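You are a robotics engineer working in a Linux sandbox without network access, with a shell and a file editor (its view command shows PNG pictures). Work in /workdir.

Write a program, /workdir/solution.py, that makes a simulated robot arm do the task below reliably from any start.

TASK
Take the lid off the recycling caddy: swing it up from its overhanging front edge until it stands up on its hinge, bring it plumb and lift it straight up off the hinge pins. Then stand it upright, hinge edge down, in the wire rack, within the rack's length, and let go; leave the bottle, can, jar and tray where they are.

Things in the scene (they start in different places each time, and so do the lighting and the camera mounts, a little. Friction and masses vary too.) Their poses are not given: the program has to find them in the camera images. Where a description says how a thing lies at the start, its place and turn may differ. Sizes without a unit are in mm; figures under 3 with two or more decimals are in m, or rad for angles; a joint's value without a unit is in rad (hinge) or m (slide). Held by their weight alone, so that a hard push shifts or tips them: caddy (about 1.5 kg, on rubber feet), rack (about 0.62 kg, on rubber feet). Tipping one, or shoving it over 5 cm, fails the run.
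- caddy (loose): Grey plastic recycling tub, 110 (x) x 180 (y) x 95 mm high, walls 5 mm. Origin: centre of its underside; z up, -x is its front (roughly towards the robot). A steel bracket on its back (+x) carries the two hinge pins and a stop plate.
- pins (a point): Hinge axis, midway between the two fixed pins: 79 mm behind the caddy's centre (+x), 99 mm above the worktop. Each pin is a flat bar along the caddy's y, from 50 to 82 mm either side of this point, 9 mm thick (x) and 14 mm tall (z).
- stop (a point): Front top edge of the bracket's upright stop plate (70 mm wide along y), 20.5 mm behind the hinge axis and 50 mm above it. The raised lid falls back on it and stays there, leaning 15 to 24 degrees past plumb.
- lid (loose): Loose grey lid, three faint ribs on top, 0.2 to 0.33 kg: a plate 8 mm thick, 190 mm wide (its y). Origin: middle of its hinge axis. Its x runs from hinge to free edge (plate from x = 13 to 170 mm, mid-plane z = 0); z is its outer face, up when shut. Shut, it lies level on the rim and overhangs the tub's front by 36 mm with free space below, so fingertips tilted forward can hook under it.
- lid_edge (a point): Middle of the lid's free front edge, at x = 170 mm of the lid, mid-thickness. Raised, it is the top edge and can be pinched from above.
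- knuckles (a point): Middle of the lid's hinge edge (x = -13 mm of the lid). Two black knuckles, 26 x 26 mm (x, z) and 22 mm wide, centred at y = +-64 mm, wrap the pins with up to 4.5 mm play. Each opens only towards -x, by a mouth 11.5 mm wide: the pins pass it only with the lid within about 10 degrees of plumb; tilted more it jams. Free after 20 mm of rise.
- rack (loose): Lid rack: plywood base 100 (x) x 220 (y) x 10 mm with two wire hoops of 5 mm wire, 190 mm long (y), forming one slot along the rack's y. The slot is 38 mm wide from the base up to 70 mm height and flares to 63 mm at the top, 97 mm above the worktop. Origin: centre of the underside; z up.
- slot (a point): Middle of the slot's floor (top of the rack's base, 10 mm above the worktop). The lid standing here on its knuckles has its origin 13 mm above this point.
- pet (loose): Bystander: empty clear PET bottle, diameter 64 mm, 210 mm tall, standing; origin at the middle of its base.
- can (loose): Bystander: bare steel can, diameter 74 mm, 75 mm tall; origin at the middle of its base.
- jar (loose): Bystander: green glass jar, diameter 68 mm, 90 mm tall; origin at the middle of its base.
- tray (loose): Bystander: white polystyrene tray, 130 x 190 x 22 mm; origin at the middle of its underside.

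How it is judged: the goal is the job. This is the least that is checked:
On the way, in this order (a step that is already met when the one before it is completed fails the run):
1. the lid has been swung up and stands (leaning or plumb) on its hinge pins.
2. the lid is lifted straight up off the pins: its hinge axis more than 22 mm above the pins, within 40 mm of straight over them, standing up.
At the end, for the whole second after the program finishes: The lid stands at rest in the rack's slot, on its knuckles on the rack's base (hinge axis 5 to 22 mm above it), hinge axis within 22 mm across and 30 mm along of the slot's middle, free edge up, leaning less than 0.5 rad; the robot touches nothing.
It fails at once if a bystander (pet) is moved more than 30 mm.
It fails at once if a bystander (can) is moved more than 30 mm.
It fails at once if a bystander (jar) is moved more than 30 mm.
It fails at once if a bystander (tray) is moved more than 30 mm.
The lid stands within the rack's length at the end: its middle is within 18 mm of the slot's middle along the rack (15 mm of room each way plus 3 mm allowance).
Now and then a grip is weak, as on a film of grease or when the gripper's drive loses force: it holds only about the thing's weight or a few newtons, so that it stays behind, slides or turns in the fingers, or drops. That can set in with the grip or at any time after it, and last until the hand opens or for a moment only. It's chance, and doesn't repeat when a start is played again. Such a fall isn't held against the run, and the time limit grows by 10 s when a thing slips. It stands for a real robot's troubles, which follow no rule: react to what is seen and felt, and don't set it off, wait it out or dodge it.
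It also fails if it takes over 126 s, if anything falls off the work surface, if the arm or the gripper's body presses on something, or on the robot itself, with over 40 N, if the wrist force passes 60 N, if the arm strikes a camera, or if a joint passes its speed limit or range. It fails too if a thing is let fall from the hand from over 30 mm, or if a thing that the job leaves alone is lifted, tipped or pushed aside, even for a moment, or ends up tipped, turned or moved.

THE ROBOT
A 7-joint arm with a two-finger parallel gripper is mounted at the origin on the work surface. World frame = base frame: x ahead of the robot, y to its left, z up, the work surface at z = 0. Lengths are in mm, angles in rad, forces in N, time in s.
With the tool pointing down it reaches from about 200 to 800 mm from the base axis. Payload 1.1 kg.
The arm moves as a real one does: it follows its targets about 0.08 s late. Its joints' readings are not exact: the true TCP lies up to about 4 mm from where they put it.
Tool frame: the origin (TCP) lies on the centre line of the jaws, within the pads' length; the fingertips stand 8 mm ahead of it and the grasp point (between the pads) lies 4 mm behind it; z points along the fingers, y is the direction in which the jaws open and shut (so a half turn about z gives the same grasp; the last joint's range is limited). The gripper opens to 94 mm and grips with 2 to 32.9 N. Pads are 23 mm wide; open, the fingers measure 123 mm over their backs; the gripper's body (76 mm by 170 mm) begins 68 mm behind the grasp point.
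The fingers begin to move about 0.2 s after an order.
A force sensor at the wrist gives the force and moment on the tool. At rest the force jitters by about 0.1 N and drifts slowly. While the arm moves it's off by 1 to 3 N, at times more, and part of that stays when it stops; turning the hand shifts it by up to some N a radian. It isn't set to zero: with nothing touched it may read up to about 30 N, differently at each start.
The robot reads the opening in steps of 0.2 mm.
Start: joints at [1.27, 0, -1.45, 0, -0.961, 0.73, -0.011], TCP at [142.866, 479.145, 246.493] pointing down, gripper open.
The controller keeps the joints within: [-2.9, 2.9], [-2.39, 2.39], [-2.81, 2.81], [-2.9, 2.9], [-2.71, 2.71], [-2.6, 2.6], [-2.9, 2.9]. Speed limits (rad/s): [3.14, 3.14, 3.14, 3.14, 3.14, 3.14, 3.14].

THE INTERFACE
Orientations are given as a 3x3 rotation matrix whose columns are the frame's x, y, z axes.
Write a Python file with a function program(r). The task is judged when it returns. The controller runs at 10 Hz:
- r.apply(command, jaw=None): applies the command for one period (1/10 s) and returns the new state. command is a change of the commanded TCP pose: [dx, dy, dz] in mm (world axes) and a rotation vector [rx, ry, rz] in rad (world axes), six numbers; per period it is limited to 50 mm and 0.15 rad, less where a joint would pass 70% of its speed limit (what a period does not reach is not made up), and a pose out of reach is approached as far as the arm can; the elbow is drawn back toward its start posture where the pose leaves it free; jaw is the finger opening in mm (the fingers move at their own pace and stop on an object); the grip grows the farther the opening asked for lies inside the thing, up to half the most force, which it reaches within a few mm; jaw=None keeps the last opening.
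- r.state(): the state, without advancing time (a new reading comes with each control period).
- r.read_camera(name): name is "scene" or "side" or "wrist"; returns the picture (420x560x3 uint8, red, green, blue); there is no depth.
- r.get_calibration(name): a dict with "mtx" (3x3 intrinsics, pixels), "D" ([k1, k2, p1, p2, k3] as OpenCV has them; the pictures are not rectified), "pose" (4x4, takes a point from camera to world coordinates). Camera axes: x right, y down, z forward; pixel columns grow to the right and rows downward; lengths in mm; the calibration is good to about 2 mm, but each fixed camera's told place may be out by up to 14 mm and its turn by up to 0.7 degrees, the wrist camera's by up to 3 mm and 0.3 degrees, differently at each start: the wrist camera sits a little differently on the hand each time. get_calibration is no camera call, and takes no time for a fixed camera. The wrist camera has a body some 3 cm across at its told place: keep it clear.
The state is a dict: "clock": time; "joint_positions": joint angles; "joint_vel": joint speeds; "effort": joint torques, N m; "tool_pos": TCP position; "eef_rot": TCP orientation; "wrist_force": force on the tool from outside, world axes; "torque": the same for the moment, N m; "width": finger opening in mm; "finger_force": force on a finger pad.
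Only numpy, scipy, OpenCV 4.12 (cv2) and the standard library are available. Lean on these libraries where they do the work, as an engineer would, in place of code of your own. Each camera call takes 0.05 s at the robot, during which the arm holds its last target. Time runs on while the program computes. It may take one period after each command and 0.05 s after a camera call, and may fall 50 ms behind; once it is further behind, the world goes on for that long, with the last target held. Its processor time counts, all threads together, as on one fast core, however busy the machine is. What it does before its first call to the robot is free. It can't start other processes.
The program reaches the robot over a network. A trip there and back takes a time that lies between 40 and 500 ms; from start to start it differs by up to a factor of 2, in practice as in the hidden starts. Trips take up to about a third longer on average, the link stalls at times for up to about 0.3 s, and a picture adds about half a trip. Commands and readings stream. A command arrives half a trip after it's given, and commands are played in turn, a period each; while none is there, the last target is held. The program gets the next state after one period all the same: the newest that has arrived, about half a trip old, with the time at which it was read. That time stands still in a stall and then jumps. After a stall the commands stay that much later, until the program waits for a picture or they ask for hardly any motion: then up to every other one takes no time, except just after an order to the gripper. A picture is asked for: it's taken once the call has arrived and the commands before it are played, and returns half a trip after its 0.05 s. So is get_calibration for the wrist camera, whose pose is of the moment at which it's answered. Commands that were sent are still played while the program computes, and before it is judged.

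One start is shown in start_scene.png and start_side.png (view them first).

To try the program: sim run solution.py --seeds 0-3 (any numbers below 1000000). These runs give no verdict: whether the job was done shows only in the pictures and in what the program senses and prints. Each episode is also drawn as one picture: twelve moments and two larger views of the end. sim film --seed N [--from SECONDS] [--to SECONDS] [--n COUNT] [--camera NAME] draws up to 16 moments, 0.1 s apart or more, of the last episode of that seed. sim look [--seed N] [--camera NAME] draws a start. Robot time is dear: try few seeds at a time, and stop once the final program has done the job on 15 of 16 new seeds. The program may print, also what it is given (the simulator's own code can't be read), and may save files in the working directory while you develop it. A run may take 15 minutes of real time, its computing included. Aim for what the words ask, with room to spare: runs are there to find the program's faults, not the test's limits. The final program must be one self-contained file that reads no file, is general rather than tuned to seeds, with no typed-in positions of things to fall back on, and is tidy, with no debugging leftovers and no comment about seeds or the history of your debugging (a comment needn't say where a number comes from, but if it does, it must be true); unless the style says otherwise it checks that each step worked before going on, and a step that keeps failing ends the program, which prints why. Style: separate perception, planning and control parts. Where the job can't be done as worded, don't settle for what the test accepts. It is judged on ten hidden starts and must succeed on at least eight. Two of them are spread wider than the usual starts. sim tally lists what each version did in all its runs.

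View /workdir/start_scene.png

View /workdir/start_side.png

```bash
cd /workdir; ls -la; sim --help; sim run --help; sim look --help; sim film --help; nproc; python3 -c "import cv2,scipy,numpy;print(cv2.__version__,scipy.__version__,numpy.__version__)"
```

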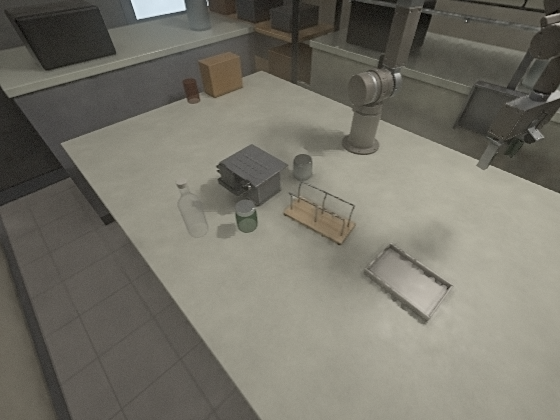

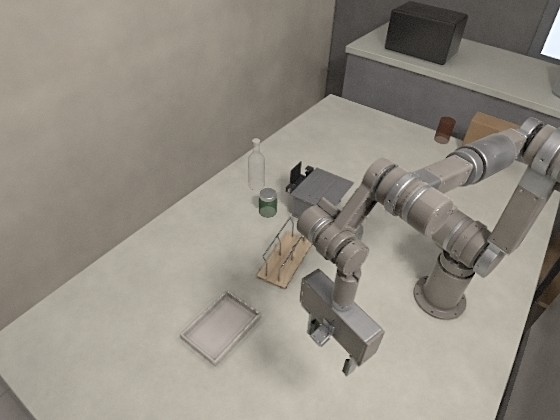

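```text
total 604
drwxr-xr-x  3 agent agent   4096 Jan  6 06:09 .
drwxr-xr-x 23 root  root    4096 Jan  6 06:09 ..
drwxr-xr-x  2 agent agent   4096 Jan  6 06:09 pics
-rw-r--r--  1 agent agent 300476 Jan  1  1970 start_scene.png
-rw-r--r--  1 agent agent 300516 Jan  1  1970 start_side.png
usage: sim [-h] {run,look,film,tally} ...

positional arguments:
  {run,look,film,tally}

options:
  -h, --help            show this help message and exit
usage: sim run [-h] [--seeds SEEDS] [--film] program

positional arguments:
  program

options:
  -h, --help     show this help message and exit
  --seeds SEEDS
  --film
usage: sim look [-h] [--seed SEED] [--camera CAMERA]

options:
  -h, --help       show this help message and exit
  --seed SEED
  --camera CAMERA
usage: sim film [-h] [--seed SEED] [--from START] [--to STOP] [--n N]
                [--camera CAMERA]

options:
  -h, --help       show this help message and exit
  --seed SEED
  --from START
  --to STOP
  --n N
  --camera CAMERA
4
4.12.0 1.16.1 2.3.5
```

```bash
cd /workdir; for s in 0 1 2 3 4 5; do for c in scene side wrist; do sim look --seed $s --camera $c; done; done; ls pics; sim tally
```

```text
picture: /workdir/pics/look_1.png
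picture: /workdir/pics/look_2.png
picture: /workdir/pics/look_3.png
picture: /workdir/pics/look_4.png
picture: /workdir/pics/look_5.png
picture: /workdir/pics/look_6.png
picture: /workdir/pics/look_7.png
picture: /workdir/pics/look_8.png
picture: /workdir/pics/look_9.png
picture: /workdir/pics/look_10.png
picture: /workdir/pics/look_11.png
picture: /workdir/pics/look_12.png
picture: /workdir/pics/look_13.png
picture: /workdir/pics/look_14.png
picture: /workdir/pics/look_15.png
picture: /workdir/pics/look_16.png
picture: /workdir/pics/look_17.png
picture: /workdir/pics/look_18.png
look_1.png
look_10.png
look_11.png
look_12.png
look_13.png
look_14.png
look_15.png
look_16.png
look_17.png
look_18.png
look_2.png
look_3.png
look_4.png
look_5.png
look_6.png
look_7.png
look_8.png
look_9.png
no runs yet
```

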